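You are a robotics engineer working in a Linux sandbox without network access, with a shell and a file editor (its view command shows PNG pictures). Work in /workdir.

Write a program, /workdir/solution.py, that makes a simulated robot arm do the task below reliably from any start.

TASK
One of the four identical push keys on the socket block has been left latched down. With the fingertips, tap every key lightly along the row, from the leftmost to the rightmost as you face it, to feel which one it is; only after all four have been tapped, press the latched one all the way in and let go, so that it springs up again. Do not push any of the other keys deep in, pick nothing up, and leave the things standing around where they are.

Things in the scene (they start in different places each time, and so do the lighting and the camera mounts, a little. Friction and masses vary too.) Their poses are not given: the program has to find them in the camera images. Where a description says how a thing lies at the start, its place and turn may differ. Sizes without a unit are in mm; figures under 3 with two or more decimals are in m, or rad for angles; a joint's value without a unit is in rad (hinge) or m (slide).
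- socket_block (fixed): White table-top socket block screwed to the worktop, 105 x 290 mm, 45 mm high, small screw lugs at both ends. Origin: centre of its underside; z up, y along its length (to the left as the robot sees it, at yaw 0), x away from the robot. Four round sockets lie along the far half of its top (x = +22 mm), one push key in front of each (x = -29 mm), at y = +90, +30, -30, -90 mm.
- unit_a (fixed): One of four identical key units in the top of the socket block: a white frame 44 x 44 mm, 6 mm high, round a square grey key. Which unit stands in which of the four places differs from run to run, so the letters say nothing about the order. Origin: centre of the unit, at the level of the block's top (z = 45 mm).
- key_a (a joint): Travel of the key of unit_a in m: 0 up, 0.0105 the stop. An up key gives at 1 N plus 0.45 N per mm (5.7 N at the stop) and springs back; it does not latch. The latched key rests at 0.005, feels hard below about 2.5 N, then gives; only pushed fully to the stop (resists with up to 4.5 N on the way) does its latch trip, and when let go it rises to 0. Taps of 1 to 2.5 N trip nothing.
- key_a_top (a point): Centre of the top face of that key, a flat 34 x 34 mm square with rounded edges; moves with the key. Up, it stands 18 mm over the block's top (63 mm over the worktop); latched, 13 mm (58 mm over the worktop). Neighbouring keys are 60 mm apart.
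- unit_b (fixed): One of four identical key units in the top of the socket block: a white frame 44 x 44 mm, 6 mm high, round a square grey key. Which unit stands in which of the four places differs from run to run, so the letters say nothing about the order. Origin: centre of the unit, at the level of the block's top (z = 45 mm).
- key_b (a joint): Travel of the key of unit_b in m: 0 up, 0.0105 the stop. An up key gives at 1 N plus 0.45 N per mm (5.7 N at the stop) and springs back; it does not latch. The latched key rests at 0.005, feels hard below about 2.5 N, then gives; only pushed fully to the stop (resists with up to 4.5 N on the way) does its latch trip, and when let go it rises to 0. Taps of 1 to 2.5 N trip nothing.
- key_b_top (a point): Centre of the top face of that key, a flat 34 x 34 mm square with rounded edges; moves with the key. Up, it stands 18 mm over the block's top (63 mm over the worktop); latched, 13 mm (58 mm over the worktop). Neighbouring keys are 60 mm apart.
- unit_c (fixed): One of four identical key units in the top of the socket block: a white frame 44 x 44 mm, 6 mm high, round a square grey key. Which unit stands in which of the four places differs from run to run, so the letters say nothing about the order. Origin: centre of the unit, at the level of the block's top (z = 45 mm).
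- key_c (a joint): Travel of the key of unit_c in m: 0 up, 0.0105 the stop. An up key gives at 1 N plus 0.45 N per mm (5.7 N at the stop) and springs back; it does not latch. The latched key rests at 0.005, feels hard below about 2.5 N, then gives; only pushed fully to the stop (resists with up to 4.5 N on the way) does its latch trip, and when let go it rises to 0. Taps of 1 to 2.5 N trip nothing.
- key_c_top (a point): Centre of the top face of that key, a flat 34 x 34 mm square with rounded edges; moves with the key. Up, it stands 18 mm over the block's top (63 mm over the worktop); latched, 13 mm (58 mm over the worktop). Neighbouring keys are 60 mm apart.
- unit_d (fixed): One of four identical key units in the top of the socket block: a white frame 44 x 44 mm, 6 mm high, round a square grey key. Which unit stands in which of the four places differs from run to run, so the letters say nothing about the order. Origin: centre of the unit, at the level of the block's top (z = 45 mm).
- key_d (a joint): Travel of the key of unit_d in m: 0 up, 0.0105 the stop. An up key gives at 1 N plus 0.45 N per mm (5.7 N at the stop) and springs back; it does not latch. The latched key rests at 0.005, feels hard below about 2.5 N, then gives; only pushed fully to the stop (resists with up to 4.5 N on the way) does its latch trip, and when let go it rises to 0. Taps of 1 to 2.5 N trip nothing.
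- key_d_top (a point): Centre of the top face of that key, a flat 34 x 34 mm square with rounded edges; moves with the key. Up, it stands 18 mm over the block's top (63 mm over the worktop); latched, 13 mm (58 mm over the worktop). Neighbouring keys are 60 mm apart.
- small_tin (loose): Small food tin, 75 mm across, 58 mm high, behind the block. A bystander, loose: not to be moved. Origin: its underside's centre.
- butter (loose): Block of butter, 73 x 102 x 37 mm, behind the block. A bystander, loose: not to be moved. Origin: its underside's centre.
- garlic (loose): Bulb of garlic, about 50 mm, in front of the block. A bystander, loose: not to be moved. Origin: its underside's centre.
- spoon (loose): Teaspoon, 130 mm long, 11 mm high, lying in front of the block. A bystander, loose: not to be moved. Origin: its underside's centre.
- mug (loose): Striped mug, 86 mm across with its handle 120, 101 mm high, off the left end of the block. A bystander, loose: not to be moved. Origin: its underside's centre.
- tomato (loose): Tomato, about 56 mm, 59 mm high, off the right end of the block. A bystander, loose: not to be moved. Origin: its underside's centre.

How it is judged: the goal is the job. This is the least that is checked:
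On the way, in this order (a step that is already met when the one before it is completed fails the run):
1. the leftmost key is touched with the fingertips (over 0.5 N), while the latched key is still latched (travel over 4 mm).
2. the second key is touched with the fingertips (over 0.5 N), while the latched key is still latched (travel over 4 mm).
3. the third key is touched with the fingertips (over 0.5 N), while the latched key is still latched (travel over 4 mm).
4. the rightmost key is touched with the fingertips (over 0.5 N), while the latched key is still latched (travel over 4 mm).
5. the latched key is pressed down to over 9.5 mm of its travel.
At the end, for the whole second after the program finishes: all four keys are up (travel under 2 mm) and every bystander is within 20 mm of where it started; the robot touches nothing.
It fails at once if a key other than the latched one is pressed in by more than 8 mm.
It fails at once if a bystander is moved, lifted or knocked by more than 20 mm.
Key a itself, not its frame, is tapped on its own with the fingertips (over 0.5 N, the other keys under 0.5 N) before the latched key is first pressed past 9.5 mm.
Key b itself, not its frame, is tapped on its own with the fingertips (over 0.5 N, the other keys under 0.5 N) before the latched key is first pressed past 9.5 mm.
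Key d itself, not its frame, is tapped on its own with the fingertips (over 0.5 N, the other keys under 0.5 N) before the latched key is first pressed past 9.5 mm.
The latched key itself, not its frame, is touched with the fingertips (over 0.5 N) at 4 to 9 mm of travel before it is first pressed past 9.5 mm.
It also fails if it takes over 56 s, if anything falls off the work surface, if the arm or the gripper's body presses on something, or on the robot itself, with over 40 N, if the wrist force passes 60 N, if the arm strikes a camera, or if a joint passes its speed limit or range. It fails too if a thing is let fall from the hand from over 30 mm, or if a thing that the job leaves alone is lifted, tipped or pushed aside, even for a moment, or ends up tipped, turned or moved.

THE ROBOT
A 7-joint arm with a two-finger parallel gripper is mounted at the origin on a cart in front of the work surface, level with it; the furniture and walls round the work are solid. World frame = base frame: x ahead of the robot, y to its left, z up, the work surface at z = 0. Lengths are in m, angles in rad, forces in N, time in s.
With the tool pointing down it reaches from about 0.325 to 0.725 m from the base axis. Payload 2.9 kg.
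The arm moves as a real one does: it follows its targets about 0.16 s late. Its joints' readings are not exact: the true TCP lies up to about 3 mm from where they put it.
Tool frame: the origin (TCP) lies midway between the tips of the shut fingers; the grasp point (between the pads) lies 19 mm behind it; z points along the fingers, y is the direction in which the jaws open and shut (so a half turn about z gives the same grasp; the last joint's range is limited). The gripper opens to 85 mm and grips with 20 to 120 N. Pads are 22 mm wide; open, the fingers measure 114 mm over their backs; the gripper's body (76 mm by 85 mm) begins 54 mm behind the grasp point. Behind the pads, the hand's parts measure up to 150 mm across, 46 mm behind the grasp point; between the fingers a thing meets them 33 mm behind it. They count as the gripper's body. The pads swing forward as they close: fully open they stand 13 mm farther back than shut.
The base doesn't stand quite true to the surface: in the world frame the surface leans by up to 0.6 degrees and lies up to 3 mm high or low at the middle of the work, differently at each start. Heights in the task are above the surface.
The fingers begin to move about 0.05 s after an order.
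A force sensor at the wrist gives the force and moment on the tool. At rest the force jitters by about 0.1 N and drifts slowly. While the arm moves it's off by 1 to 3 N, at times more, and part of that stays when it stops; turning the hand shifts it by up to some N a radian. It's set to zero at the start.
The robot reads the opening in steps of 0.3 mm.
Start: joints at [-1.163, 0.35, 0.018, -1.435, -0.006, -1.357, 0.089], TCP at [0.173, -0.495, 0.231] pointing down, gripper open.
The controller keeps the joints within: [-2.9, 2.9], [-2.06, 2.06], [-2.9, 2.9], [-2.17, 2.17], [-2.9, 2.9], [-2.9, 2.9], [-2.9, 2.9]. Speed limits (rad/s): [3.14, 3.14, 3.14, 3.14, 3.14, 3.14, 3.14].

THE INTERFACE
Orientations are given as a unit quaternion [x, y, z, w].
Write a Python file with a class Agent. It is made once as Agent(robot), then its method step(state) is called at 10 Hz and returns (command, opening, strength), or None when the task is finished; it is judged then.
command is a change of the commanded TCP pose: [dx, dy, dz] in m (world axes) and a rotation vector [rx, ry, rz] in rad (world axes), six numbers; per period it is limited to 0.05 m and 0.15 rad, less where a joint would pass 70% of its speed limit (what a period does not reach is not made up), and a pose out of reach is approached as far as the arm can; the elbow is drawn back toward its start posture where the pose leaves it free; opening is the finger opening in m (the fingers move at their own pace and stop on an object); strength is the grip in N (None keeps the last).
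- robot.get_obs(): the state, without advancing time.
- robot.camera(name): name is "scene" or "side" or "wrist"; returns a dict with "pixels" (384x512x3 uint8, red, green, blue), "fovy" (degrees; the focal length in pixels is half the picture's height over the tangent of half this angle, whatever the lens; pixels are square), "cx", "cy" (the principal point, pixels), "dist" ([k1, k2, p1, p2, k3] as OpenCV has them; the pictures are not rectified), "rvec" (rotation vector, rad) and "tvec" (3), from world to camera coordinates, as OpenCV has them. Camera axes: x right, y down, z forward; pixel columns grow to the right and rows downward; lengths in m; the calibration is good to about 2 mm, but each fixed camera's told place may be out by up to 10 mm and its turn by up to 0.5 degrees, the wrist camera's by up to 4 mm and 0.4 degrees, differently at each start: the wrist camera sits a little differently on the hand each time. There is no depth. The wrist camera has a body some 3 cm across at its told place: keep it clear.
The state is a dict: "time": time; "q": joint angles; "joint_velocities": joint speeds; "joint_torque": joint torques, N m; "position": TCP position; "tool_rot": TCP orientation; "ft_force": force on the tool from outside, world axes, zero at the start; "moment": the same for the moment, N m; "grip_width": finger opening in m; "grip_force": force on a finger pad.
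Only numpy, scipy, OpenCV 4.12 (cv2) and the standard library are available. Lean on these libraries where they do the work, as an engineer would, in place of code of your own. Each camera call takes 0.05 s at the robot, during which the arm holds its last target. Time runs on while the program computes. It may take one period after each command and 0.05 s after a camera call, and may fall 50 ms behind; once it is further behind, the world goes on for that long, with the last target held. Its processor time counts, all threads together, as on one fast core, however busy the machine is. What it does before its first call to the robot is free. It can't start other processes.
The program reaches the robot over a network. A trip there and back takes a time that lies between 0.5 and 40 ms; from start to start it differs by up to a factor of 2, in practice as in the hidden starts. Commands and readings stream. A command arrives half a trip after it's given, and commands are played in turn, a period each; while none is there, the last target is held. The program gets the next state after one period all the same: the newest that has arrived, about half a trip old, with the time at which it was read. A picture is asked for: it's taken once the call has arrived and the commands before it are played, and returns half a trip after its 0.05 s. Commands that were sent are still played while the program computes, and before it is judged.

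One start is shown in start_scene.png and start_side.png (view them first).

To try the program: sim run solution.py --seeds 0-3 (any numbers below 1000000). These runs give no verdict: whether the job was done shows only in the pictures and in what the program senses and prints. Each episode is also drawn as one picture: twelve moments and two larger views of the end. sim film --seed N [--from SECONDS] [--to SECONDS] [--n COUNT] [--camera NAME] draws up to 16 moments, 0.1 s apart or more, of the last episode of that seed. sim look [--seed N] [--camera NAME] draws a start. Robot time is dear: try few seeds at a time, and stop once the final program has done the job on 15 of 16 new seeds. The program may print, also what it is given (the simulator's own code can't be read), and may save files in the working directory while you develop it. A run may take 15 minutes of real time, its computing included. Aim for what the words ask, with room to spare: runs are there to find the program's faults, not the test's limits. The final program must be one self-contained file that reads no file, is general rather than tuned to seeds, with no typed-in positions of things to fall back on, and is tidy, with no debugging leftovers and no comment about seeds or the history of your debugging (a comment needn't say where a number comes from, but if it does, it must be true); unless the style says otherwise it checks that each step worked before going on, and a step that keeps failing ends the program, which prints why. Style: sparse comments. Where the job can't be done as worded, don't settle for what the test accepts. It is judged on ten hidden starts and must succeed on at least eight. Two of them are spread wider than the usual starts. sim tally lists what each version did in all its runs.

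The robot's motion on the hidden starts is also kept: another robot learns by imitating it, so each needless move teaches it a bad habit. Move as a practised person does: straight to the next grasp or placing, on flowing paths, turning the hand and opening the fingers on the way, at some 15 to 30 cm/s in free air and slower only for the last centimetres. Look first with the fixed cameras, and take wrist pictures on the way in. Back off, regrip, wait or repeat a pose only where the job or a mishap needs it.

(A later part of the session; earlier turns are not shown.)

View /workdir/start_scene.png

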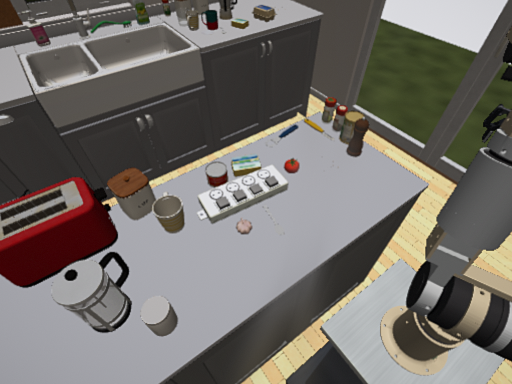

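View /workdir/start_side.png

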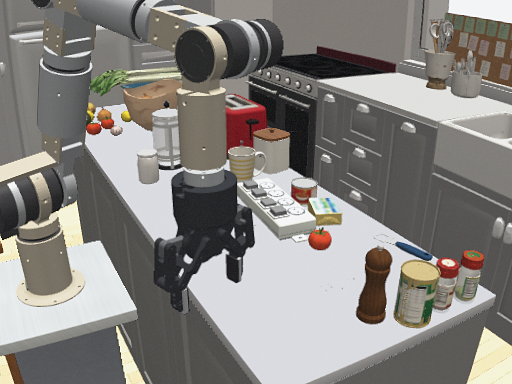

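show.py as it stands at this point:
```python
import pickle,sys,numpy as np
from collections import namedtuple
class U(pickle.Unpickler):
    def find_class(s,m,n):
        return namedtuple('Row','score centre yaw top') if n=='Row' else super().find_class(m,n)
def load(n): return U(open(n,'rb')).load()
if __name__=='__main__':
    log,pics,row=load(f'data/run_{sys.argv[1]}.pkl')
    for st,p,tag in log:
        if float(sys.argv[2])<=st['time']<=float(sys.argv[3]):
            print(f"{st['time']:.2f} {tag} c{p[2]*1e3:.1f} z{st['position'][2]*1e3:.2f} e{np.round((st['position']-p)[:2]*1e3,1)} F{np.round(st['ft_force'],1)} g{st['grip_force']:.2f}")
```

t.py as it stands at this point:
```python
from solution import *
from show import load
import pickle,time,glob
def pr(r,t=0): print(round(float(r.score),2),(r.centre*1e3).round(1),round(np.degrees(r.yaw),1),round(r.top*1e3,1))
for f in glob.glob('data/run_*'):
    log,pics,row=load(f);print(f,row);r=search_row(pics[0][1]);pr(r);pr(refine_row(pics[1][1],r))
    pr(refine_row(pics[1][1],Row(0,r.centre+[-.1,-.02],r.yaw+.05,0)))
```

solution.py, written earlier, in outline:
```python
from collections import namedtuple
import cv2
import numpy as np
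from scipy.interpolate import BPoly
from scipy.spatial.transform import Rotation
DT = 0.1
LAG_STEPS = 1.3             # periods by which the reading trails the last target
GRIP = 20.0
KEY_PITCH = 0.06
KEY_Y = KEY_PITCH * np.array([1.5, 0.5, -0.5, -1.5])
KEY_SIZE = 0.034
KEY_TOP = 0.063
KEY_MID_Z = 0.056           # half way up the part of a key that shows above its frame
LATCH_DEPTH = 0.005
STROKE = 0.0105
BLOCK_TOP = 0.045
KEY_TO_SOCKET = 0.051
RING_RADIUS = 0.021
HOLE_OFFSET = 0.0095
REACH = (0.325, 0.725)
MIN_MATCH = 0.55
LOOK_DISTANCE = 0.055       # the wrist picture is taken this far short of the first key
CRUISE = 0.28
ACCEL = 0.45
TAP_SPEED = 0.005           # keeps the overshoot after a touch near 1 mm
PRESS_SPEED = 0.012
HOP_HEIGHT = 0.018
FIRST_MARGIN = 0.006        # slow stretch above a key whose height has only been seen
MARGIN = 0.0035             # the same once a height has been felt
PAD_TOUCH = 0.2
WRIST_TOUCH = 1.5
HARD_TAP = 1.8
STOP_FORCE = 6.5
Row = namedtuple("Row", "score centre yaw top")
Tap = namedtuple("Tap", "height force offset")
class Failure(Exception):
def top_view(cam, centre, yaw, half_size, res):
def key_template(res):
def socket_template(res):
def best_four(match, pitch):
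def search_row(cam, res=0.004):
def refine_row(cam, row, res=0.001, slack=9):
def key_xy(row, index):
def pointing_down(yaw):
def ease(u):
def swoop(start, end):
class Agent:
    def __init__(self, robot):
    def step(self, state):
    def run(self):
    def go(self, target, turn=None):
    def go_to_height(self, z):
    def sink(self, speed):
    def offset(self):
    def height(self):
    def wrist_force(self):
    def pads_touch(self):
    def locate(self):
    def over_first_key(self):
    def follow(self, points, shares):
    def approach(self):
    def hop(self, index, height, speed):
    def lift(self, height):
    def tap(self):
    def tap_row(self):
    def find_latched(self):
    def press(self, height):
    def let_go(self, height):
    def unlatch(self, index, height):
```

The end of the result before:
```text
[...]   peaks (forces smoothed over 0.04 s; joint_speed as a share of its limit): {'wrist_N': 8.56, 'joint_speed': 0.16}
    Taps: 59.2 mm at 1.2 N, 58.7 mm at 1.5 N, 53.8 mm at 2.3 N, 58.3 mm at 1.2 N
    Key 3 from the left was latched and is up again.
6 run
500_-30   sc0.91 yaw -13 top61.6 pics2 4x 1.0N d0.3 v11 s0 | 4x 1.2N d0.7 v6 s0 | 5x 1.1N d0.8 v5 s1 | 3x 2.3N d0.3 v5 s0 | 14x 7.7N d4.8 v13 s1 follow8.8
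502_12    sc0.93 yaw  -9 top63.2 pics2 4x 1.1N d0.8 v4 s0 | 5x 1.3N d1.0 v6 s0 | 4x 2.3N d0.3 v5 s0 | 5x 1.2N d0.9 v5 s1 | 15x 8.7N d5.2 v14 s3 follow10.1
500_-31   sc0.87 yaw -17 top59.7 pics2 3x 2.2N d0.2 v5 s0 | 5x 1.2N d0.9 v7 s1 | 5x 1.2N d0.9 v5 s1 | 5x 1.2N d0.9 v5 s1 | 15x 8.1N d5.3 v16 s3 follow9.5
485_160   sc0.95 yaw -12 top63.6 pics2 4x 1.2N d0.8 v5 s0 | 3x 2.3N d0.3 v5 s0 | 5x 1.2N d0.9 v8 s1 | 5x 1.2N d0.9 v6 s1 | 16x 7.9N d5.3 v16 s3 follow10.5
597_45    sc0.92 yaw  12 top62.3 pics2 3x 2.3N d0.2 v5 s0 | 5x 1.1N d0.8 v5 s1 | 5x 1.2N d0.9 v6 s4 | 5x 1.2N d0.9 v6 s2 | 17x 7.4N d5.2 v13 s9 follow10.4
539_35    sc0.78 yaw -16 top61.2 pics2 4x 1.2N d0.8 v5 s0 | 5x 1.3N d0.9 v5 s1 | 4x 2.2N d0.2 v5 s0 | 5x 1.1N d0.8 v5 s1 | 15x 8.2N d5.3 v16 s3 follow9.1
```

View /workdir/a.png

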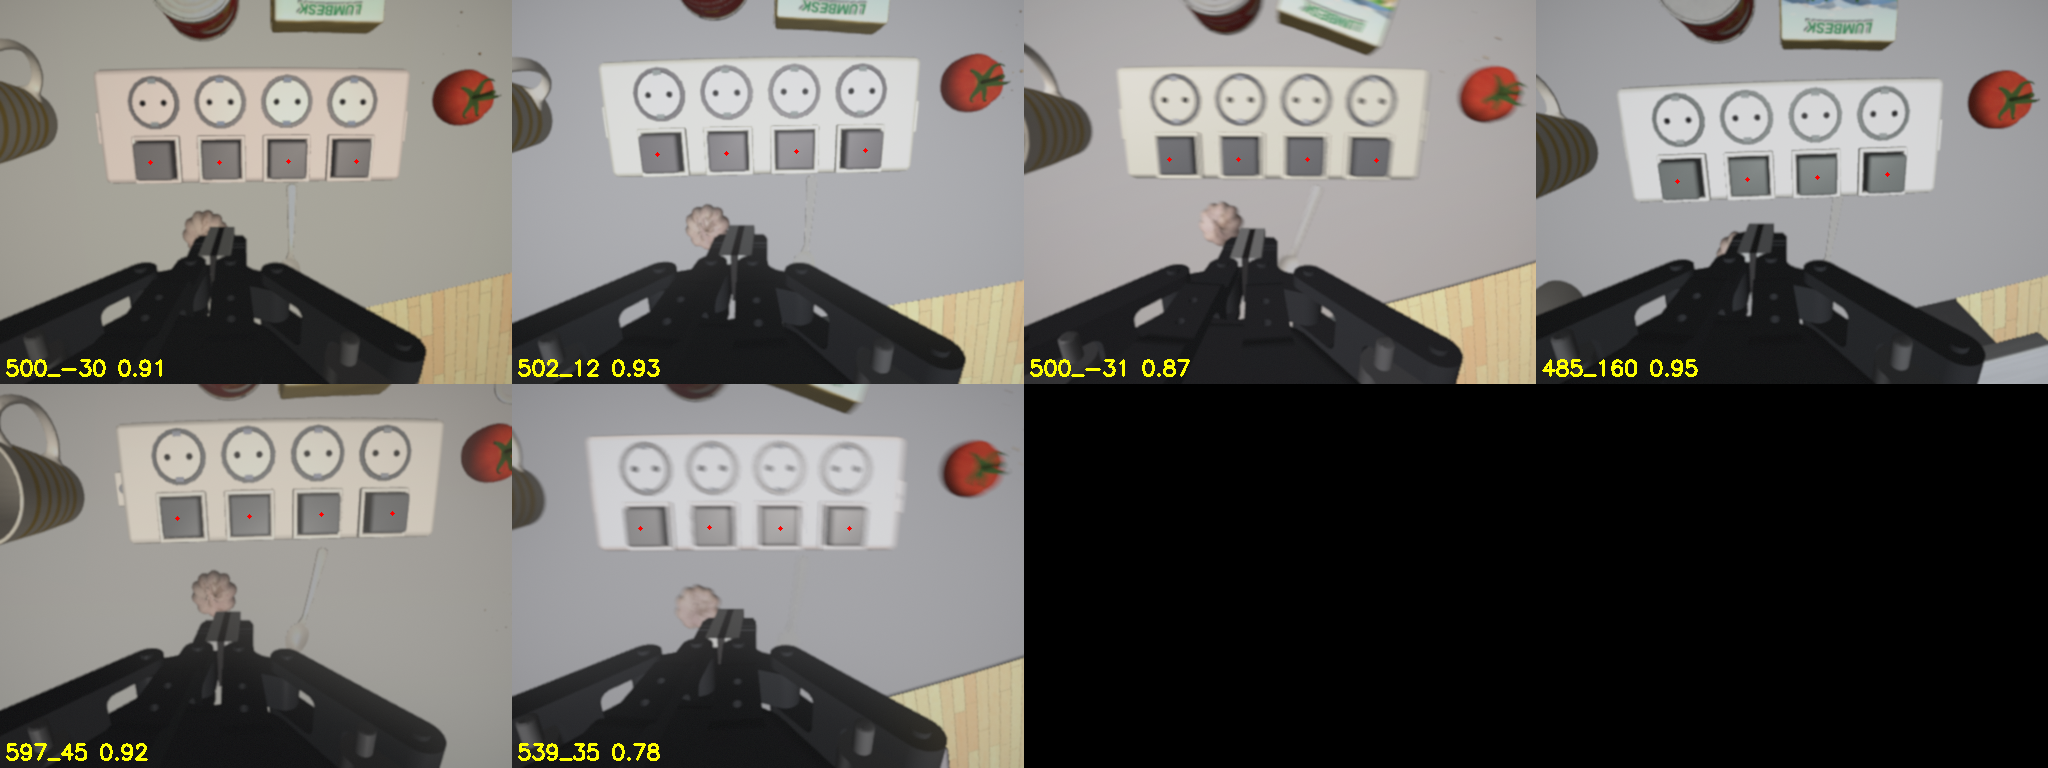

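```bash
cd /workdir; python3 show.py 597_45 14 19; echo; python3 show.py 500_-30 3.2 5; cat > t.py <<'E'
from solution import *
from show import load
import glob
for f in glob.glob('data/run_*'):
    log,pics,row=load(f);r=search_row(pics[0][1]);print(f,round(r.score,2),((r.centre-row[1])*1e3).round(),round(np.degrees(r.yaw-row[2])))
E
python3 t.py; ls -t pics | head -8
```

```text
14.00 lift c79.6 z60.79 e[-0.3 -1. ] F[ 1.9 -0.1  2.1] g0.58
14.10 hop c79.6 z64.15 e[-3.1 -1. ] F[-0.   0.5 -0.2] g0.00
14.20 hop c79.6 z71.28 e[-1.2 -4.9] F[ 0.1 -0.1  0.6] g0.00
14.30 hop c79.6 z75.53 e[  1.6 -13.7] F[ 0.3 -0.2  0.5] g0.00
14.40 hop c79.6 z77.85 e[  5.1 -26. ] F[ 0.2 -0.4  0.1] g0.00
14.50 hop c79.6 z80.54 e[ 10.1 -38.9] F[-0.2 -0.2  1. ] g0.00
14.60 hop c79.6 z80.54 e[ 11.8 -49.8] F[-0.3 -0.7  0.1] g0.00
14.70 hop c79.6 z80.17 e[ 13.  -56.9] F[-0.7 -1.4  0.9] g0.00
14.80 hop c79.6 z80.17 e[ 13.6 -59.4] F[-0.3 -0.2 -0. ] g0.00
14.90 hop c78.9 z80.24 e[ 13.1 -56.9] F[-0.1  0.5  0.5] g0.00
15.00 hop c77.0 z80.20 e[ 11.5 -48.9] F[-0.9 -0.4  1.5] g0.00
15.10 hop c74.1 z79.63 e[  8.9 -36. ] F[ 0.8 -0.5  1.1] g0.00
15.20 hop c70.8 z78.15 e[  5.1 -18.6] F[-0.8  1.3  1.2] g0.00
15.30 hop c67.3 z76.80 e[ 2.8 -8. ] F[0.2 0.4 0.6] g0.00
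15.40 hop c64.1 z75.65 e[ 1.6 -1.6] F[-0.4  0.5  0.5] g0.00
15.50 hop c61.4 z72.65 e[1.2 0.7] F[ 0.5 -0.1  1.1] g0.00
15.60 hop c59.6 z68.06 e[0.6 1.4] F[-0.3  0.2  0.8] g0.00
15.70 press c58.4 z64.15 e[0.4 0.6] F[-0.3  0.1  0.6] g0.00
15.80 press c57.2 z61.29 e[ 0.4 -0.5] F[-0.2  0.4  0.6] g0.00
15.90 press c56.0 z59.34 e[ 0.6 -1.8] F[-0.3  0.6  0.4] g0.00
16.00 press c54.8 z57.80 e[ 0.9 -3.2] F[-0.6  0.3  0.5] g0.00
16.10 press c53.6 z56.50 e[ 1.2 -4.6] F[ 0.  -0.6  0.5] g0.00
16.20 press c52.4 z55.82 e[ 1. -4.] F[ 0.7 -1.9  3.2] g1.16
16.30 press c51.2 z54.68 e[ 0.9 -3.8] F[ 0.7 -2.2  3.3] g1.40
16.40 press c50.7 z53.58 e[ 1.  -3.8] F[ 0.5 -2.4  3.8] g1.62
16.50 press c50.2 z52.38 e[ 0.9 -3.7] F[ 0.5 -2.5  4.3] g1.83
16.60 press c49.7 z51.51 e[ 0.9 -3.7] F[ 0.7 -2.1  4.5] g1.91
16.70 press c49.2 z50.83 e[ 0.9 -3.7] F[ 1.2 -2.2  4.2] g1.80
16.80 let_go c54.1 z50.72 e[ 1.  -3.7] F[-0.  -2.1  8.4] g3.53
16.90 let_go c56.8 z50.65 e[ 0.9 -3.7] F[ 0.2 -3.2  8.6] g3.72
17.00 let_go c58.3 z50.67 e[ 0.9 -3.7] F[ 1.4 -2.9  8.2] g3.61
17.10 let_go c59.5 z50.72 e[ 0.8 -3.7] F[ 3.2 -2.4  7.8] g3.41
17.20 let_go c60.7 z51.14 e[ 0.8 -3.7] F[ 4.8 -2.2  6.5] g2.91
17.30 let_go c61.9 z52.34 e[ 0.6 -3.6] F[ 4.2 -2.   5.6] g2.50
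17.40 let_go c63.1 z53.15 e[-0.1 -3.2] F[ 3.8 -1.8  5.3] g2.26
17.50 let_go c64.3 z54.10 e[-0.5 -3. ] F[ 3.4 -1.8  4.8] g2.02
17.60 let_go c65.5 z56.13 e[-1.4 -2.5] F[ 1.9 -1.5  3.5] g1.48
17.70 withdraw c70.6 z58.81 e[-2.  -1.5] F[ 0.4 -1.6  2.7] g0.87
17.80 withdraw c81.4 z61.03 e[-3.8  3.9] F[-0.4 -1.   1. ] g0.32
17.90 withdraw c95.1 z66.01 e[-4.1  8. ] F[-1.   1.   0.1] g0.00
18.00 withdraw c108.6 z75.38 e[-3.6  9.7] F[0.1 0.6 0.4] g0.00
18.10 withdraw c118.9 z87.80 e[-2.1  6.7] F[ 1.  -0.2  0. ] g0.00
18.20 withdraw c123.0 z100.96 e[-0.7  3.4] F[0.1 0.3 0.9] g0.00
18.30 run c123.0 z112.05 e[ 0.3 -0. ] F[-0.6 -0.3  1. ] g0.00

3.20 follow c70.2 z84.74 e[-3.  -1.2] F[-0.1 -0.5 -0.4] g0.00
3.30 follow c68.5 z77.15 e[-1.1 -0.9] F[-0.5  0.2 -0.4] g0.00
3.40 follow c67.6 z72.48 e[ 0.1 -1.8] F[ 0.2 -0.  -0.1] g0.00
3.50 tap c67.1 z69.57 e[ 0.4 -2.8] F[-0.1 -0.2 -0.1] g0.00
3.60 tap c66.6 z67.47 e[-0.2 -2. ] F[ 0.1 -0.  -0.2] g0.00
3.70 tap c66.1 z65.95 e[-1.2 -1.1] F[-0.1 -0.2  0.5] g0.00
3.80 tap c65.6 z64.72 e[-2.1 -0.6] F[ 0.1 -0.4  0.5] g0.00
3.90 tap c65.1 z63.60 e[-3.  -0.7] F[ 0.1 -0.2  0.1] g0.00
4.00 tap c64.9 z63.02 e[-3.2 -0.7] F[ 0.2 -0.2  0.8] g0.43
4.10 tap c64.6 z62.84 e[-3.2 -0.7] F[ 0.  -0.3  0.9] g0.47
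4.20 lift c70.4 z62.75 e[-3.1 -0.6] F[-0.3 -0.4  1. ] g0.49
4.30 lift c76.9 z63.00 e[-2.9 -0.6] F[-1.2 -0.2  1. ] g0.42
4.40 lift c81.0 z64.70 e[-1.4  0.7] F[ 0.2 -0.5  0.1] g0.00
4.50 hop c78.3 z68.10 e[1.3 4.6] F[-0.4 -0.7 -0.4] g0.00
4.60 hop c78.3 z73.48 e[2.4 8.2] F[ 0.3 -1.   0.1] g0.00
4.70 hop c78.3 z76.43 e[ 3.9 15.5] F[-0.4 -0.3 -0.3] g0.00
4.80 hop c77.8 z77.93 e[ 5.7 24. ] F[-0.2 -0.3 -0. ] g0.00
4.90 hop c76.6 z79.71 e[ 8.1 31. ] F[-0.7  0.8 -0.1] g0.00
5.00 hop c74.9 z80.27 e[ 9.2 30.8] F[-0.3 -0.1  0.4] g0.00
data/run_548_121.pkl 0.77 [-10.   1.] -2
data/run_502_12.pkl 0.8 [-3.  2.] 0
data/run_581_94.pkl 0.74 [11.  6.] -1
data/run_500_-31.pkl 0.82 [-9.  1.] 2
data/run_597_45.pkl 0.83 [-3. 12.] 0
data/run_539_35.pkl 0.75 [-18.  -3.] 1
data/run_485_160.pkl 0.75 [-3. -2.] 0
data/run_499_168.pkl 0.75 [-0.  1.] 2
data/run_500_-30.pkl 0.81 [ 2. -0.] 1
data/run_486_-15.pkl 0.78 [-3. -1.] 0
film_25_15.png
film_25_14.png
film_25_13.png
film_25_12.png
film_25_11.png
film_25_10.png
film_19_7.png
film_19_6.png
```

```bash
cd /workdir; sed -i 's/^WRIST_TOUCH = .*/WRIST_TOUCH = 2.5/' solution.py; cat solution.py > retry.py; cat >> retry.py <<'E'

_A=Agent
class Agent(_A):
    n=0;m=0
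    def tap_row(s):
        h=yield from super().tap_row(); s.n+=1
        return h*0 if s.n==1 else h
    def press(s,h):
        s.m+=1
        if s.m==1:
            while s.target[2]>h-0.002: yield s.sink(PRESS_SPEED)
        else: yield from super().press(h)
    def let_go(s,h):
        r=yield from super().let_go(h); print('let_go',r); return r
E
sim run retry.py --seeds 16; cat solution.py
```

```text
seed 16: ran (35.4 s)
  peaks (forces smoothed over 0.04 s; joint_speed as a share of its limit): {'wrist_N': 7.48, 'joint_speed': 0.15}
  printed:
    Taps: 63.5 mm at 1.2 N, 58.9 mm at 1.9 N, 63.9 mm at 1.7 N, 64.5 mm at 1.1 N
    Taps: 63.4 mm at 1.2 N, 59.0 mm at 2.5 N, 64.1 mm at 1.5 N, 64.2 mm at 1.2 N
    let_go False
    let_go True
    Key 2 from the left was latched and is up again.
seed 16 drawn, picture: /workdir/pics/film_26_16.png
1 run
"""Tap the four keys of the socket block from left to right, then release the latched one."""
from collections import namedtuple

import cv2
import numpy as np
from scipy.interpolate import BPoly
from scipy.spatial.transform import Rotation

cv2.setNumThreads(1)

DT = 0.1
LAG_STEPS = 1.3             # periods by which the reading trails the last target
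GRIP = 20.0

KEY_PITCH = 0.06
KEY_Y = KEY_PITCH * np.array([1.5, 0.5, -0.5, -1.5])
KEY_SIZE = 0.034
KEY_TOP = 0.063
KEY_MID_Z = 0.056           # half way up the part of a key that shows above its frame
LATCH_DEPTH = 0.005
STROKE = 0.0105
BLOCK_TOP = 0.045
KEY_TO_SOCKET = 0.051
RING_RADIUS = 0.021
HOLE_OFFSET = 0.0095

REACH = (0.325, 0.725)
MIN_MATCH = 0.55
LOOK_DISTANCE = 0.055       # the wrist picture is taken this far short of the first key

CRUISE = 0.28
ACCEL = 0.45
TAP_SPEED = 0.005           # keeps the overshoot after a touch near 1 mm
PRESS_SPEED = 0.012
HOP_HEIGHT = 0.018
FIRST_MARGIN = 0.006        # slow stretch above a key whose height has only been seen
MARGIN = 0.0035             # the same once a height has been felt

PAD_TOUCH = 0.2
WRIST_TOUCH = 2.5
HARD_TAP = 1.8
STOP_FORCE = 6.5

Row = namedtuple("Row", "score centre yaw top")
Tap = namedtuple("Tap", "height force offset")


class Failure(Exception):
    pass


def top_view(cam, centre, yaw, half_size, res):
    """Grey view of the level plane through `centre`, the row running across it, and its pixel-to-xy map."""
    f = cam["pixels"].shape[0] / 2 / np.tan(np.radians(cam["fovy"]) / 2)
    intrinsics = np.array([[f, 0, cam["cx"]], [0, f, cam["cy"]], [0, 0, 1]])
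    rows, cols = (round(h / res) for h in half_size)
    c, s = res * np.cos(yaw), res * np.sin(yaw)
    to_world = np.column_stack([[-s, c, 0], [c, s, 0], centre])
    to_world[:, 2] -= to_world[:, :2] @ [cols, rows]
    to_cam = Rotation.from_rotvec(cam["rvec"]).as_matrix() @ to_world
    to_cam[:, 2] += cam["tvec"]
    u, v = cv2.initUndistortRectifyMap(intrinsics, np.asarray(cam["dist"]), np.eye(3), np.linalg.inv(to_cam),
                                       (2 * cols + 1, 2 * rows + 1), cv2.CV_32FC1)
    grey = cv2.cvtColor(cam["pixels"], cv2.COLOR_RGB2GRAY)
    return cv2.remap(grey, u, v, cv2.INTER_LINEAR), to_world[:2]


def key_template(res):
    half = round(KEY_PITCH / res) // 2
    edge = np.clip((KEY_SIZE / 2 - res * np.abs(np.arange(-half, half + 1))) / 0.005 + 0.7, 0, 1)
    return np.uint8(255 * (1 - np.outer(edge, edge)))


def socket_template(res):
    half = round((RING_RADIUS + 0.004) / res)
    x, y = res * np.mgrid[-half:half + 1, -half:half + 1]
    ring = np.exp(-((np.hypot(x, y) - RING_RADIUS) / 0.002) ** 2)
    holes = np.exp(-(np.hypot(x, np.abs(y) - HOLE_OFFSET) / 0.0028) ** 4)
    return np.uint8(255 * (1 - np.maximum(0.5 * ring, holes)))


def best_four(match, pitch):
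    """Score and first pixel of the best four matches lying `pitch` columns apart."""
    width = match.shape[1] - 3 * pitch
    cells = np.stack([match[:, i * pitch:i * pitch + width] for i in range(4)])
    _, score, _, first = cv2.minMaxLoc((cells.mean(0) + cells.min(0)) / 2)
    return score, np.array(first)


def search_row(cam, res=0.004):
    """Look for four dark squares in a row anywhere within reach."""
    template, pitch = key_template(res), round(KEY_PITCH / res)
    found = []
    for yaw in np.radians(np.arange(-60, 61, 3)):
        view, to_world = top_view(cam, (np.mean(REACH), 0, KEY_MID_Z), yaw, (0.34, 0.56), res)
        score, first = best_four(cv2.matchTemplate(view, template, cv2.TM_CCOEFF_NORMED), pitch)
        middle = first + len(template) // 2 + [1.5 * pitch, 0]
        found.append(Row(score, to_world @ [*middle, 1], yaw, KEY_TOP))
    return max(found, key=lambda row: row.score)


def refine_row(cam, row, res=0.001, slack=9):
    """Fix the row from the sockets, which suffer less from glare than the keys; their spacing gives the height."""
    template, pitch = socket_template(res), round(KEY_PITCH / res)
    centre = row.centre + KEY_TO_SOCKET * np.array([np.cos(row.yaw), np.sin(row.yaw)])
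    view, to_world = top_view(cam, (*centre, BLOCK_TOP), row.yaw, (0.07, 0.165), res)
    match = cv2.matchTemplate(view, template, cv2.TM_CCOEFF_NORMED)
    _, first = best_four(cv2.dilate(match, np.ones((slack, slack))), pitch)
    scores, sockets = [], []
    for i in range(4):
        col, line = np.maximum(first + [i * pitch, 0] - slack, 0)
        window = match[line:line + 2 * slack + 1, col:col + 2 * slack + 1]
        peak = cv2.moments(np.maximum(window - (window.max() - 0.25), 0))
        pixel = np.array([col + peak["m10"] / peak["m00"], line + peak["m01"] / peak["m00"]])
        sockets.append(to_world @ [*(pixel + len(template) // 2), 1])
        scores.append(window.max())
    clearest = np.argsort(scores)[0 if min(scores) > MIN_MATCH else 1:]
    along, middle = np.polyfit(KEY_Y[::-1][clearest], np.array(sockets)[clearest], 1)
    scale, yaw = np.linalg.norm(along), np.arctan2(-along[0], along[1])
    eye = -Rotation.from_rotvec(cam["rvec"]).inv().apply(cam["tvec"])
    middle = eye + (np.array([*middle, BLOCK_TOP]) - eye) / scale
    centre = middle[:2] - KEY_TO_SOCKET * np.array([np.cos(yaw), np.sin(yaw)])
    # Seen and nominal height are about equally uncertain, so take their mean.
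    return Row(scores[clearest[0]], centre, yaw, KEY_TOP + (middle[2] - BLOCK_TOP) / 2)


def key_xy(row, index):
    return row.centre + KEY_Y[index] * np.array([-np.sin(row.yaw), np.cos(row.yaw)])


def pointing_down(yaw):
    return Rotation.from_euler("xz", [np.pi, yaw])


def ease(u):
    u = np.clip(u, 0, 1)
    return u ** 3 * (10 - 15 * u + 6 * u * u)


def swoop(start, end):
    """One point per period of a curve that stays high and ends straight down at tap speed."""
    above = np.array([*end[:2], end[2] + 0.13])
    control = np.array([start, (start + above) / 2, above, end])
    points = BPoly(control[:, None], [0, 1])(np.linspace(0, 1, 400))
    arc = np.r_[0, np.cumsum(np.linalg.norm(np.diff(points, axis=0), axis=1))]
    done, speed, path = 0.0, 0.0, []
    while done < arc[-1]:
        left = arc[-1] - done
        speed = min(speed + ACCEL * DT, CRUISE, np.sqrt(ACCEL * left) + TAP_SPEED, left / 0.22 + TAP_SPEED)
        done += speed * DT
        path.append([np.interp(done, arc, axis) for axis in points.T])
    return np.array(path)


class Agent:
    def __init__(self, robot):
        self.robot = robot
        self.plan = self.run()
        self.state = None
        self.target = None
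        self.turn = None
        self.last_move = np.zeros(3)
        self.row = None

    def step(self, state):
        self.state = state
        command = next(self.plan, None)
        return None if command is None else (command, 0.0, GRIP)

    def run(self):
        self.target = np.array(self.state["position"])
        self.turn = Rotation.from_quat(self.state["tool_rot"])
        try:
            self.locate()
            yield from self.approach()
            index, height = yield from self.find_latched()
            yield from self.unlatch(index, height)
            print(f"Key {index + 1} from the left was latched and is up again.")
        except Failure as why:
            print(f"Stopped: {why}.")
        yield from self.withdraw()

    def go(self, target, turn=None):
        turn = self.turn if turn is None else turn
        self.last_move = target - self.target
        command = np.r_[self.last_move, (turn * self.turn.inv()).as_rotvec()]
        self.target, self.turn = np.array(target), turn
        return command

    def go_to_height(self, z):
        return self.go(np.array([*self.target[:2], z]))

    def sink(self, speed):
        return self.go_to_height(self.target[2] - speed * DT)

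    def offset(self):
        """Reading less own target: the start reading is some mm off the controller's start target."""
        return self.state["position"] - (self.target - LAG_STEPS * self.last_move)

    def height(self):
        return self.state["position"][2]

    def wrist_force(self):
        return self.state["ft_force"][2]

    def pads_touch(self):
        return self.state["grip_force"] > PAD_TOUCH

    def locate(self):
        for name in ("scene", "side"):
            row = search_row(self.robot.camera(name))
            if row.score >= MIN_MATCH:
                self.row = row
                return
        raise Failure("the fixed cameras do not show the row of keys")

    def over_first_key(self):
        return np.array([*key_xy(self.row, 0), self.row.top + FIRST_MARGIN])

    def follow(self, points, shares):
        """Run through the points while turning the hand square to the row; returns the height offsets seen."""
        start = self.turn
        rotation = (pointing_down(self.row.yaw) * start.inv()).as_rotvec()
        offsets = []
        for point, share in zip(points, shares):
            yield self.go(point, Rotation.from_rotvec(rotation * share) * start)
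            offsets.append(self.offset()[2])
        return offsets

    def approach(self):
        """Swoop onto the leftmost key, correcting the aim from a wrist picture on the way."""
        path = swoop(self.target, self.over_first_key())
        look = np.argmax(np.linalg.norm(path[:, :2] - path[-1, :2], axis=1) < LOOK_DISTANCE) + 1
        offsets = yield from self.follow(path[:look], ease(np.arange(1, look + 1) / (look + 2)))
        for _ in range(4):
            row = refine_row(self.robot.camera("wrist"), self.row)
            if row.score >= MIN_MATCH:
                break
            yield self.go(self.target)
        else:
            raise Failure("the wrist camera does not show the sockets")
        self.row = row
        offset = np.array([0, 0, np.median(offsets)])
        self.target += offset
        shares = np.sin(np.pi / 2 * np.minimum(np.arange(1, len(path) - look + 1) / 6, 1))
        correction = np.outer(shares, self.over_first_key() - path[-1] - offset)
        yield from self.follow(path[look:] + offset + correction, shares)

    def hop(self, index, height, speed):
        """Glide over to a key and arrive at `height` above it, sinking at `speed`."""
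        start = self.target.copy()
        across = key_xy(self.row, index) - start[:2]
        travel = 0.6 + np.linalg.norm(across) / 0.25
        steps = round((travel + 0.3) / DT)
        z = BPoly.from_derivatives([0, steps * DT - 0.8, steps * DT],
                                   [[start[2], 0], [start[2], 0], [height, -speed]])
        for t in DT * np.arange(1, steps + 1):
            yield self.go(np.array([*(start[:2] + across * ease(t / travel)), z(t)]))

    def lift(self, height):
        """Flick straight up off a key; returns the highest wrist force reading meanwhile."""
        start, peak = self.target[2], self.wrist_force()
        for share in (0.35, 0.75, 1.0):
            yield self.go_to_height(start + share * (height + HOP_HEIGHT - start))
            peak = max(peak, self.wrist_force())
        return peak

    def tap(self):
        """Sink until the fingertips touch, then come off again."""
        free, before = [self.wrist_force()], np.inf
        while not self.pads_touch():
            if len(free) > 3 and self.wrist_force() - np.median(free[-6:]) > WRIST_TOUCH:
                break
            if self.height() < self.row.top - LATCH_DEPTH - 2 * FIRST_MARGIN:
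                raise Failure("there is no key under the fingertips")
            free.append(self.wrist_force())
            before = self.height()
            yield self.sink(TAP_SPEED)
        height, offset, zero = self.height(), self.offset(), np.median(free[-6:])
        peak = self.wrist_force()
        # A slow touch on a soft key needs a moment to build up its force.
        for _ in range(2):
            if peak - zero > HARD_TAP or before - self.height() > 1.3 * TAP_SPEED * DT:
                break
            before = self.height()
            yield self.sink(TAP_SPEED / 2)
            peak = max(peak, self.wrist_force())
        peak = max(peak, (yield from self.lift(height)))
        return Tap(height, peak - zero, offset)

    def tap_row(self):
        """Tap all four keys, starting from just above the leftmost; returns their heights."""
        first = yield from self.tap()
        self.target += np.minimum(first.offset, [np.inf, np.inf, 0.001])
        taps = [first]
        # A first key that feels hard is the latched one, so its neighbour stands higher.
        top = first.height + (LATCH_DEPTH if first.force > HARD_TAP else 0)
        for index in range(1, 4):
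            yield from self.hop(index, top + MARGIN, TAP_SPEED)
            taps.append((yield from self.tap()))
            top = max(tap.height for tap in taps)
        print("Taps:", ", ".join(f"{1000 * tap.height:.1f} mm at {tap.force:.1f} N" for tap in taps))
        return np.array([tap.height for tap in taps])

    def find_latched(self):
        for attempt in range(2):
            if attempt:
                yield from self.hop(0, self.row.top + FIRST_MARGIN, TAP_SPEED)
            heights = yield from self.tap_row()
            index = int(np.argmin(heights))
            gaps = np.delete(heights, index) - heights[index]
            if np.all(np.abs(gaps - LATCH_DEPTH) < 0.003):
                return index, heights[index]
        raise Failure("no key feels one latch depth lower than the others")

    def press(self, height):
        """Push the key, whose top is at `height`, in until its stop is felt."""
        stop = height - (STROKE - LATCH_DEPTH)
        zero = self.wrist_force()
        while self.target[2] > stop - 0.004:
            if self.pads_touch() and self.wrist_force() - zero > STOP_FORCE:
                return
            yield self.sink(PRESS_SPEED if self.target[2] > stop + 0.001 else TAP_SPEED)

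    def let_go(self, height):
        """Ease off the key; True if it follows the fingertips up past its latched `height`."""
        goal = height + LATCH_DEPTH - 0.001
        for _ in range(20):
            yield self.go_to_height(self.target[2] + max(0.45 * (goal - self.target[2]), PRESS_SPEED * DT))
            if self.height() > height + 0.0015:
                return self.pads_touch()
        return False

    def unlatch(self, index, height):
        for _ in range(2):
            yield from self.hop(index, height + MARGIN, PRESS_SPEED)
            yield from self.press(height)
            if (yield from self.let_go(height)):
                return
            yield from self.lift(height + LATCH_DEPTH)
            yield from self.hop(index, height + LATCH_DEPTH + MARGIN, TAP_SPEED)
            if (yield from self.tap()).height > height + LATCH_DEPTH / 2:
                return
        raise Failure("the key stays latched")

    def withdraw(self):
        clear = KEY_TOP + 0.06
        if self.target[2] < clear:
            z = BPoly.from_derivatives([0, 0.6], [[self.target[2], max(self.last_move[2], 0) / DT], [clear, 0]])
            for t in DT * np.arange(1, 7):
                yield self.go_to_height(z(t))
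```

```bash
cd /workdir; python3 - <<'E'
s=open('solution.py').read()
a='''    arc = np.r_[0,'''
s=s.replace(a,'''    points[:, :2] *= np.maximum(1, (REACH[0] + 0.02) / np.linalg.norm(points[:, :2], axis=1, keepdims=True))
'''+a)
s=s.replace("a curve that stays high and ends","a curve that stays high and within reach, and ends")
s=s.replace("Fix the row from the sockets, which suffer less from glare than the keys; their spacing gives the height.","Fix the row from the sockets, which stand glare better than the keys; their spacing gives the height.")
open('solution.py','w').write(s)
E
sim run solution.py --seeds 100-107 | grep -v -e printed
```

```text
seed 100: ran (19.3 s)
  peaks (forces smoothed over 0.04 s; joint_speed as a share of its limit): {'wrist_N': 8.52, 'joint_speed': 0.16}
    Taps: 55.7 mm at 2.2 N, 60.6 mm at 1.3 N, 60.9 mm at 1.5 N, 61.1 mm at 1.4 N
    Key 1 from the left was latched and is up again.
seed 101: ran (19.0 s)
  peaks (forces smoothed over 0.04 s; joint_speed as a share of its limit): {'wrist_N': 7.79, 'joint_speed': 0.16}
    Taps: 58.8 mm at 0.8 N, 54.3 mm at 2.3 N, 59.5 mm at 1.1 N, 59.7 mm at 1.3 N
    Key 2 from the left was latched and is up again.
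seed 102: ran (18.9 s)
  peaks (forces smoothed over 0.04 s; joint_speed as a share of its limit): {'wrist_N': 9.07, 'joint_speed': 0.16}
    Taps: 55.8 mm at 2.4 N, 60.2 mm at 1.5 N, 59.9 mm at 1.5 N, 59.9 mm at 1.3 N
    Key 1 from the left was latched and is up again.
seed 103: ran (18.7 s)
  peaks (forces smoothed over 0.04 s; joint_speed as a share of its limit): {'wrist_N': 9.06, 'joint_speed': 0.17}
    Taps: 58.7 mm at 1.2 N, 58.9 mm at 1.2 N, 54.1 mm at 2.5 N, 58.7 mm at 1.5 N
    Key 3 from the left was latched and is up again.
seed 104: ran (18.8 s)
  peaks (forces smoothed over 0.04 s; joint_speed as a share of its limit): {'wrist_N': 8.13, 'joint_speed': 0.16}
    Taps: 61.1 mm at 1.1 N, 56.1 mm at 2.3 N, 60.8 mm at 1.3 N, 60.8 mm at 1.1 N
    Key 2 from the left was latched and is up again.
seed 105: ran (18.5 s)
  peaks (forces smoothed over 0.04 s; joint_speed as a share of its limit): {'wrist_N': 8.63, 'joint_speed': 0.17}
    Taps: 64.0 mm at 1.4 N, 59.6 mm at 2.2 N, 64.6 mm at 1.2 N, 64.7 mm at 1.2 N
    Key 2 from the left was latched and is up again.
seed 106: ran (18.9 s)
  peaks (forces smoothed over 0.04 s; joint_speed as a share of its limit): {'wrist_N': 7.98, 'joint_speed': 0.17}
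    Taps: 56.4 mm at 1.9 N, 60.9 mm at 1.4 N, 60.5 mm at 1.3 N, 60.4 mm at 1.5 N
    Key 1 from the left was latched and is up again.
seed 107: ran (17.9 s)
  peaks (forces smoothed over 0.04 s; joint_speed as a share of its limit): {'wrist_N': 9.96, 'joint_speed': 0.18}
    Taps: 61.3 mm at 1.1 N, 61.4 mm at 1.4 N, 61.7 mm at 1.1 N, 57.0 mm at 2.6 N
    Key 4 from the left was latched and is up again.
seed 100 drawn, picture: /workdir/pics/film_34_100.png
seed 101 drawn, picture: /workdir/pics/film_34_101.png
seed 102 drawn, picture: /workdir/pics/film_34_102.png
seed 103 drawn, picture: /workdir/pics/film_34_103.png
seed 104 drawn, picture: /workdir/pics/film_34_104.png
seed 105 drawn, picture: /workdir/pics/film_34_105.png
seed 106 drawn, picture: /workdir/pics/film_34_106.png
seed 107 drawn, picture: /workdir/pics/film_34_107.png
8 run
```

```bash
cd /workdir; sim run solution.py --seeds 108-115 | grep -v -e printed; sim film --seed 102 --from 2.5 --to 18.9 --n 16 --camera side; sim tally
```

View /workdir/pics/film_34_101.png

```text
seed 108: ran (17.8 s)
  peaks (forces smoothed over 0.04 s; joint_speed as a share of its limit): {'wrist_N': 8.04, 'joint_speed': 0.16}
    Taps: 63.3 mm at 1.1 N, 63.1 mm at 1.6 N, 57.7 mm at 2.4 N, 62.5 mm at 1.1 N
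    Key 3 from the left was latched and is up again.
seed 109: ran (18.0 s)
  peaks (forces smoothed over 0.04 s; joint_speed as a share of its limit): {'wrist_N': 8.37, 'joint_speed': 0.15}
    Taps: 63.4 mm at 1.5 N, 59.2 mm at 2.2 N, 64.7 mm at 1.2 N, 65.3 mm at 1.5 N
    Key 2 from the left was latched and is up again.
seed 110: ran (19.6 s)
  peaks (forces smoothed over 0.04 s; joint_speed as a share of its limit): {'wrist_N': 8.85, 'joint_speed': 0.16}
    Taps: 57.2 mm at 2.4 N, 62.1 mm at 0.8 N, 61.7 mm at 1.4 N, 61.7 mm at 1.2 N
    Key 1 from the left was latched and is up again.
seed 111: ran (17.4 s)
  peaks (forces smoothed over 0.04 s; joint_speed as a share of its limit): {'wrist_N': 9.63, 'joint_speed': 0.17}
    Taps: 63.9 mm at 1.3 N, 63.9 mm at 1.1 N, 64.2 mm at 1.7 N, 59.8 mm at 2.2 N
    Key 4 from the left was latched and is up again.
seed 112: ran (18.41 s)
  peaks (forces smoothed over 0.04 s; joint_speed as a share of its limit): {'wrist_N': 8.71, 'joint_speed': 0.16}
    Taps: 58.0 mm at 0.8 N, 58.5 mm at 1.4 N, 53.8 mm at 2.3 N, 58.7 mm at 1.3 N
    Key 3 from the left was latched and is up again.
seed 113: ran (18.5 s)
  peaks (forces smoothed over 0.04 s; joint_speed as a share of its limit): {'wrist_N': 8.59, 'joint_speed': 0.17}
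    Taps: 59.3 mm at 2.6 N, 64.1 mm at 1.2 N, 63.8 mm at 1.1 N, 63.6 mm at 0.9 N
    Key 1 from the left was latched and is up again.
seed 114: ran (18.41 s)
  peaks (forces smoothed over 0.04 s; joint_speed as a share of its limit): {'wrist_N': 8.5, 'joint_speed': 0.16}
    Taps: 58.8 mm at 1.3 N, 54.5 mm at 2.0 N, 59.7 mm at 1.3 N, 60.4 mm at 1.3 N
    Key 2 from the left was latched and is up again.
seed 115: ran (18.4 s)
  peaks (forces smoothed over 0.04 s; joint_speed as a share of its limit): {'wrist_N': 7.53, 'joint_speed': 0.15}
    Taps: 59.4 mm at 0.8 N, 59.6 mm at 1.8 N, 54.8 mm at 2.2 N, 59.8 mm at 1.6 N
    Key 3 from the left was latched and is up again.
seed 108 drawn, picture: /workdir/pics/film_42_108.png
seed 109 drawn, picture: /workdir/pics/film_42_109.png
seed 110 drawn, picture: /workdir/pics/film_42_110.png
seed 111 drawn, picture: /workdir/pics/film_42_111.png
seed 112 drawn, picture: /workdir/pics/film_42_112.png
seed 113 drawn, picture: /workdir/pics/film_42_113.png
seed 114 drawn, picture: /workdir/pics/film_42_114.png
seed 115 drawn, picture: /workdir/pics/film_42_115.png
8 run
picture: /workdir/pics/part_1_102.png
version 1, cap.py: 8 runs, on seeds 0-7; peak wrist force 1 N, highest fall 0 mm, largest shift of a thing to be left alone 0 mm
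version 2, probe.py: 2 runs, on seeds 0-1; peak wrist force 16 N, highest fall 0 mm, largest shift of a thing to be left alone 0 mm
version 3, dev.py: 2 runs, on seeds 2-3; peak wrist force 10 N, highest fall 0 mm, largest shift of a thing to be left alone 0 mm
version 4, dev.py: 3 runs, on seeds 4-6; peak wrist force 12 N, highest fall 0 mm, largest shift of a thing to be left alone 0 mm
version 5, dev.py: 4 runs, on seeds 4-7; peak wrist force 10 N, highest fall 0 mm, largest shift of a thing to be left alone 0 mm
version 6, dev.py: 6 runs, on seeds 10-15; peak wrist force 9 N, highest fall 0 mm, largest shift of a thing to be left alone 0 mm
version 7, retry.py: 1 runs, on seeds 16; peak wrist force 8 N, highest fall 0 mm, largest shift of a thing to be left alone 0 mm
version 8, solution.py as it stands: 16 runs, on seeds 100-115; peak wrist force 10 N, highest fall 0 mm, largest shift of a thing to be left alone 0 mm
```

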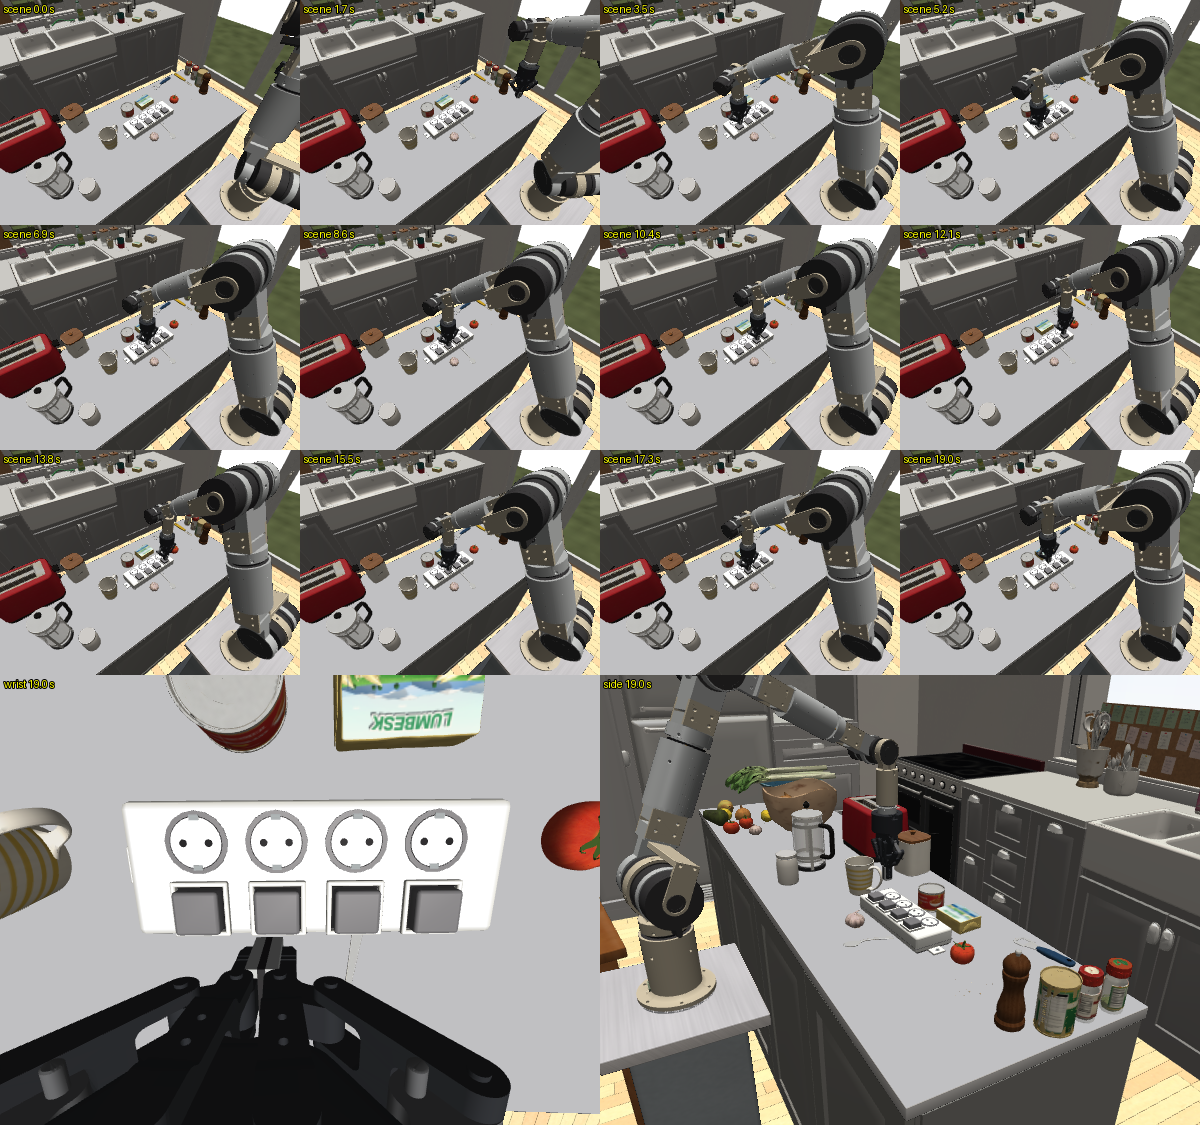

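```bash
cd /workdir; python3 - <<'E'
import cv2,glob,numpy as np
ims=[]
for s in range(100,116):
    im=cv2.imread(glob.glob(f'pics/film_*_{s}.png')[0])[830:990,0:600].copy();cv2.putText(im,str(s),(3,18),0,.6,(0,0,255),2);ims.append(im)
cv2.imwrite('a.png',np.vstack([np.hstack(ims[i:i+2]) for i in range(0,16,2)]))
E
```

View /workdir/a.png

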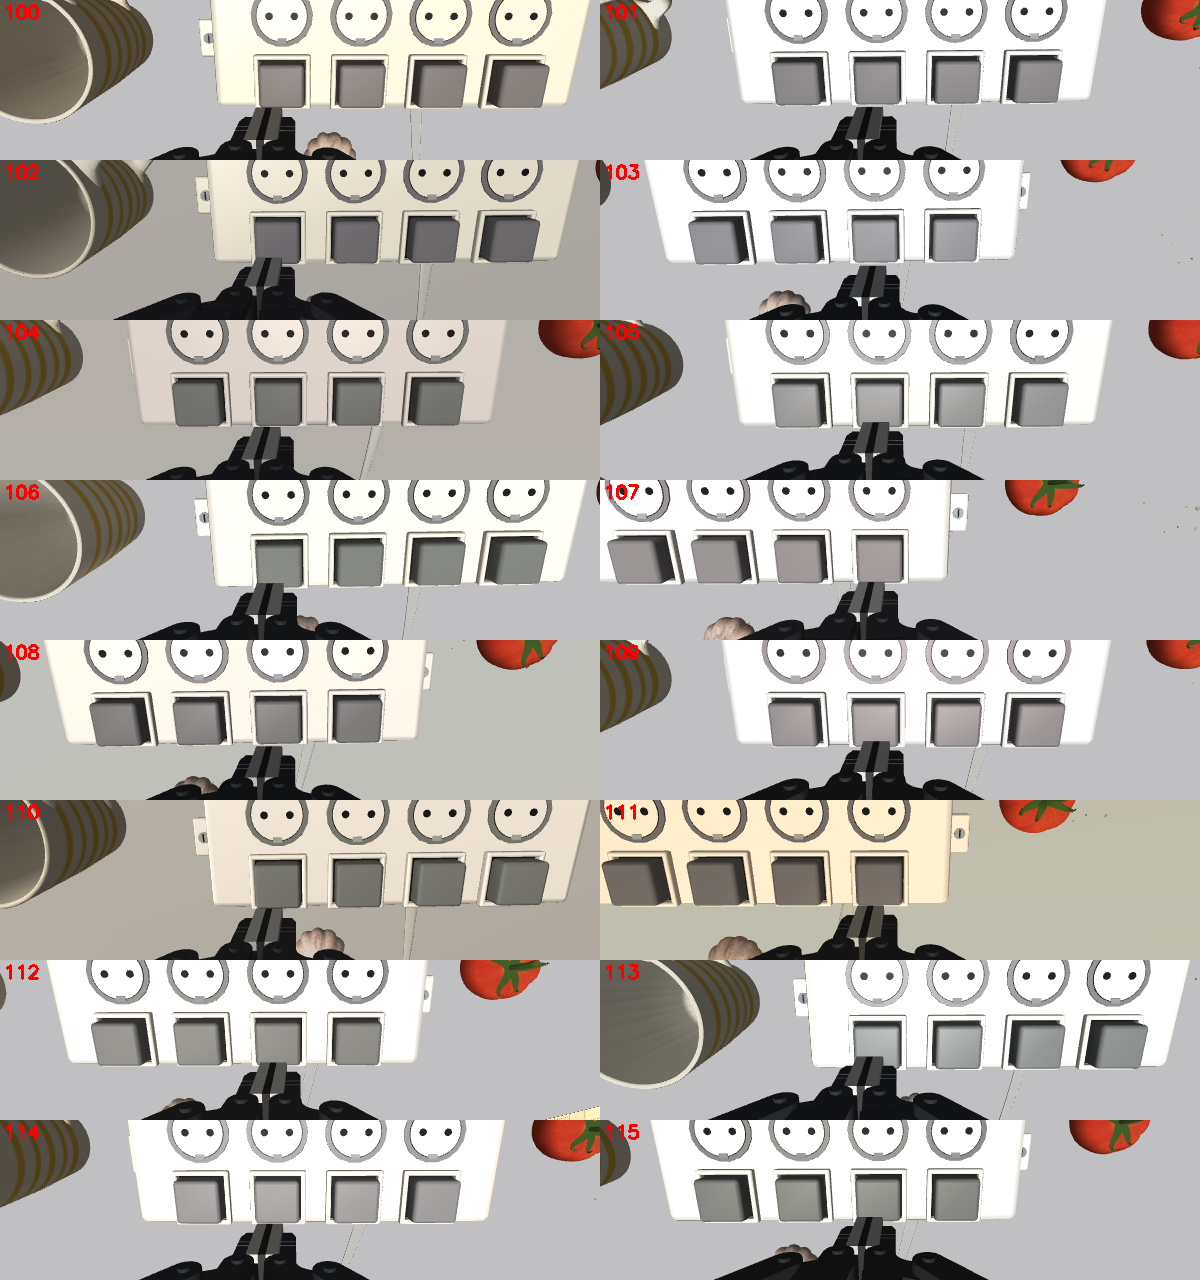

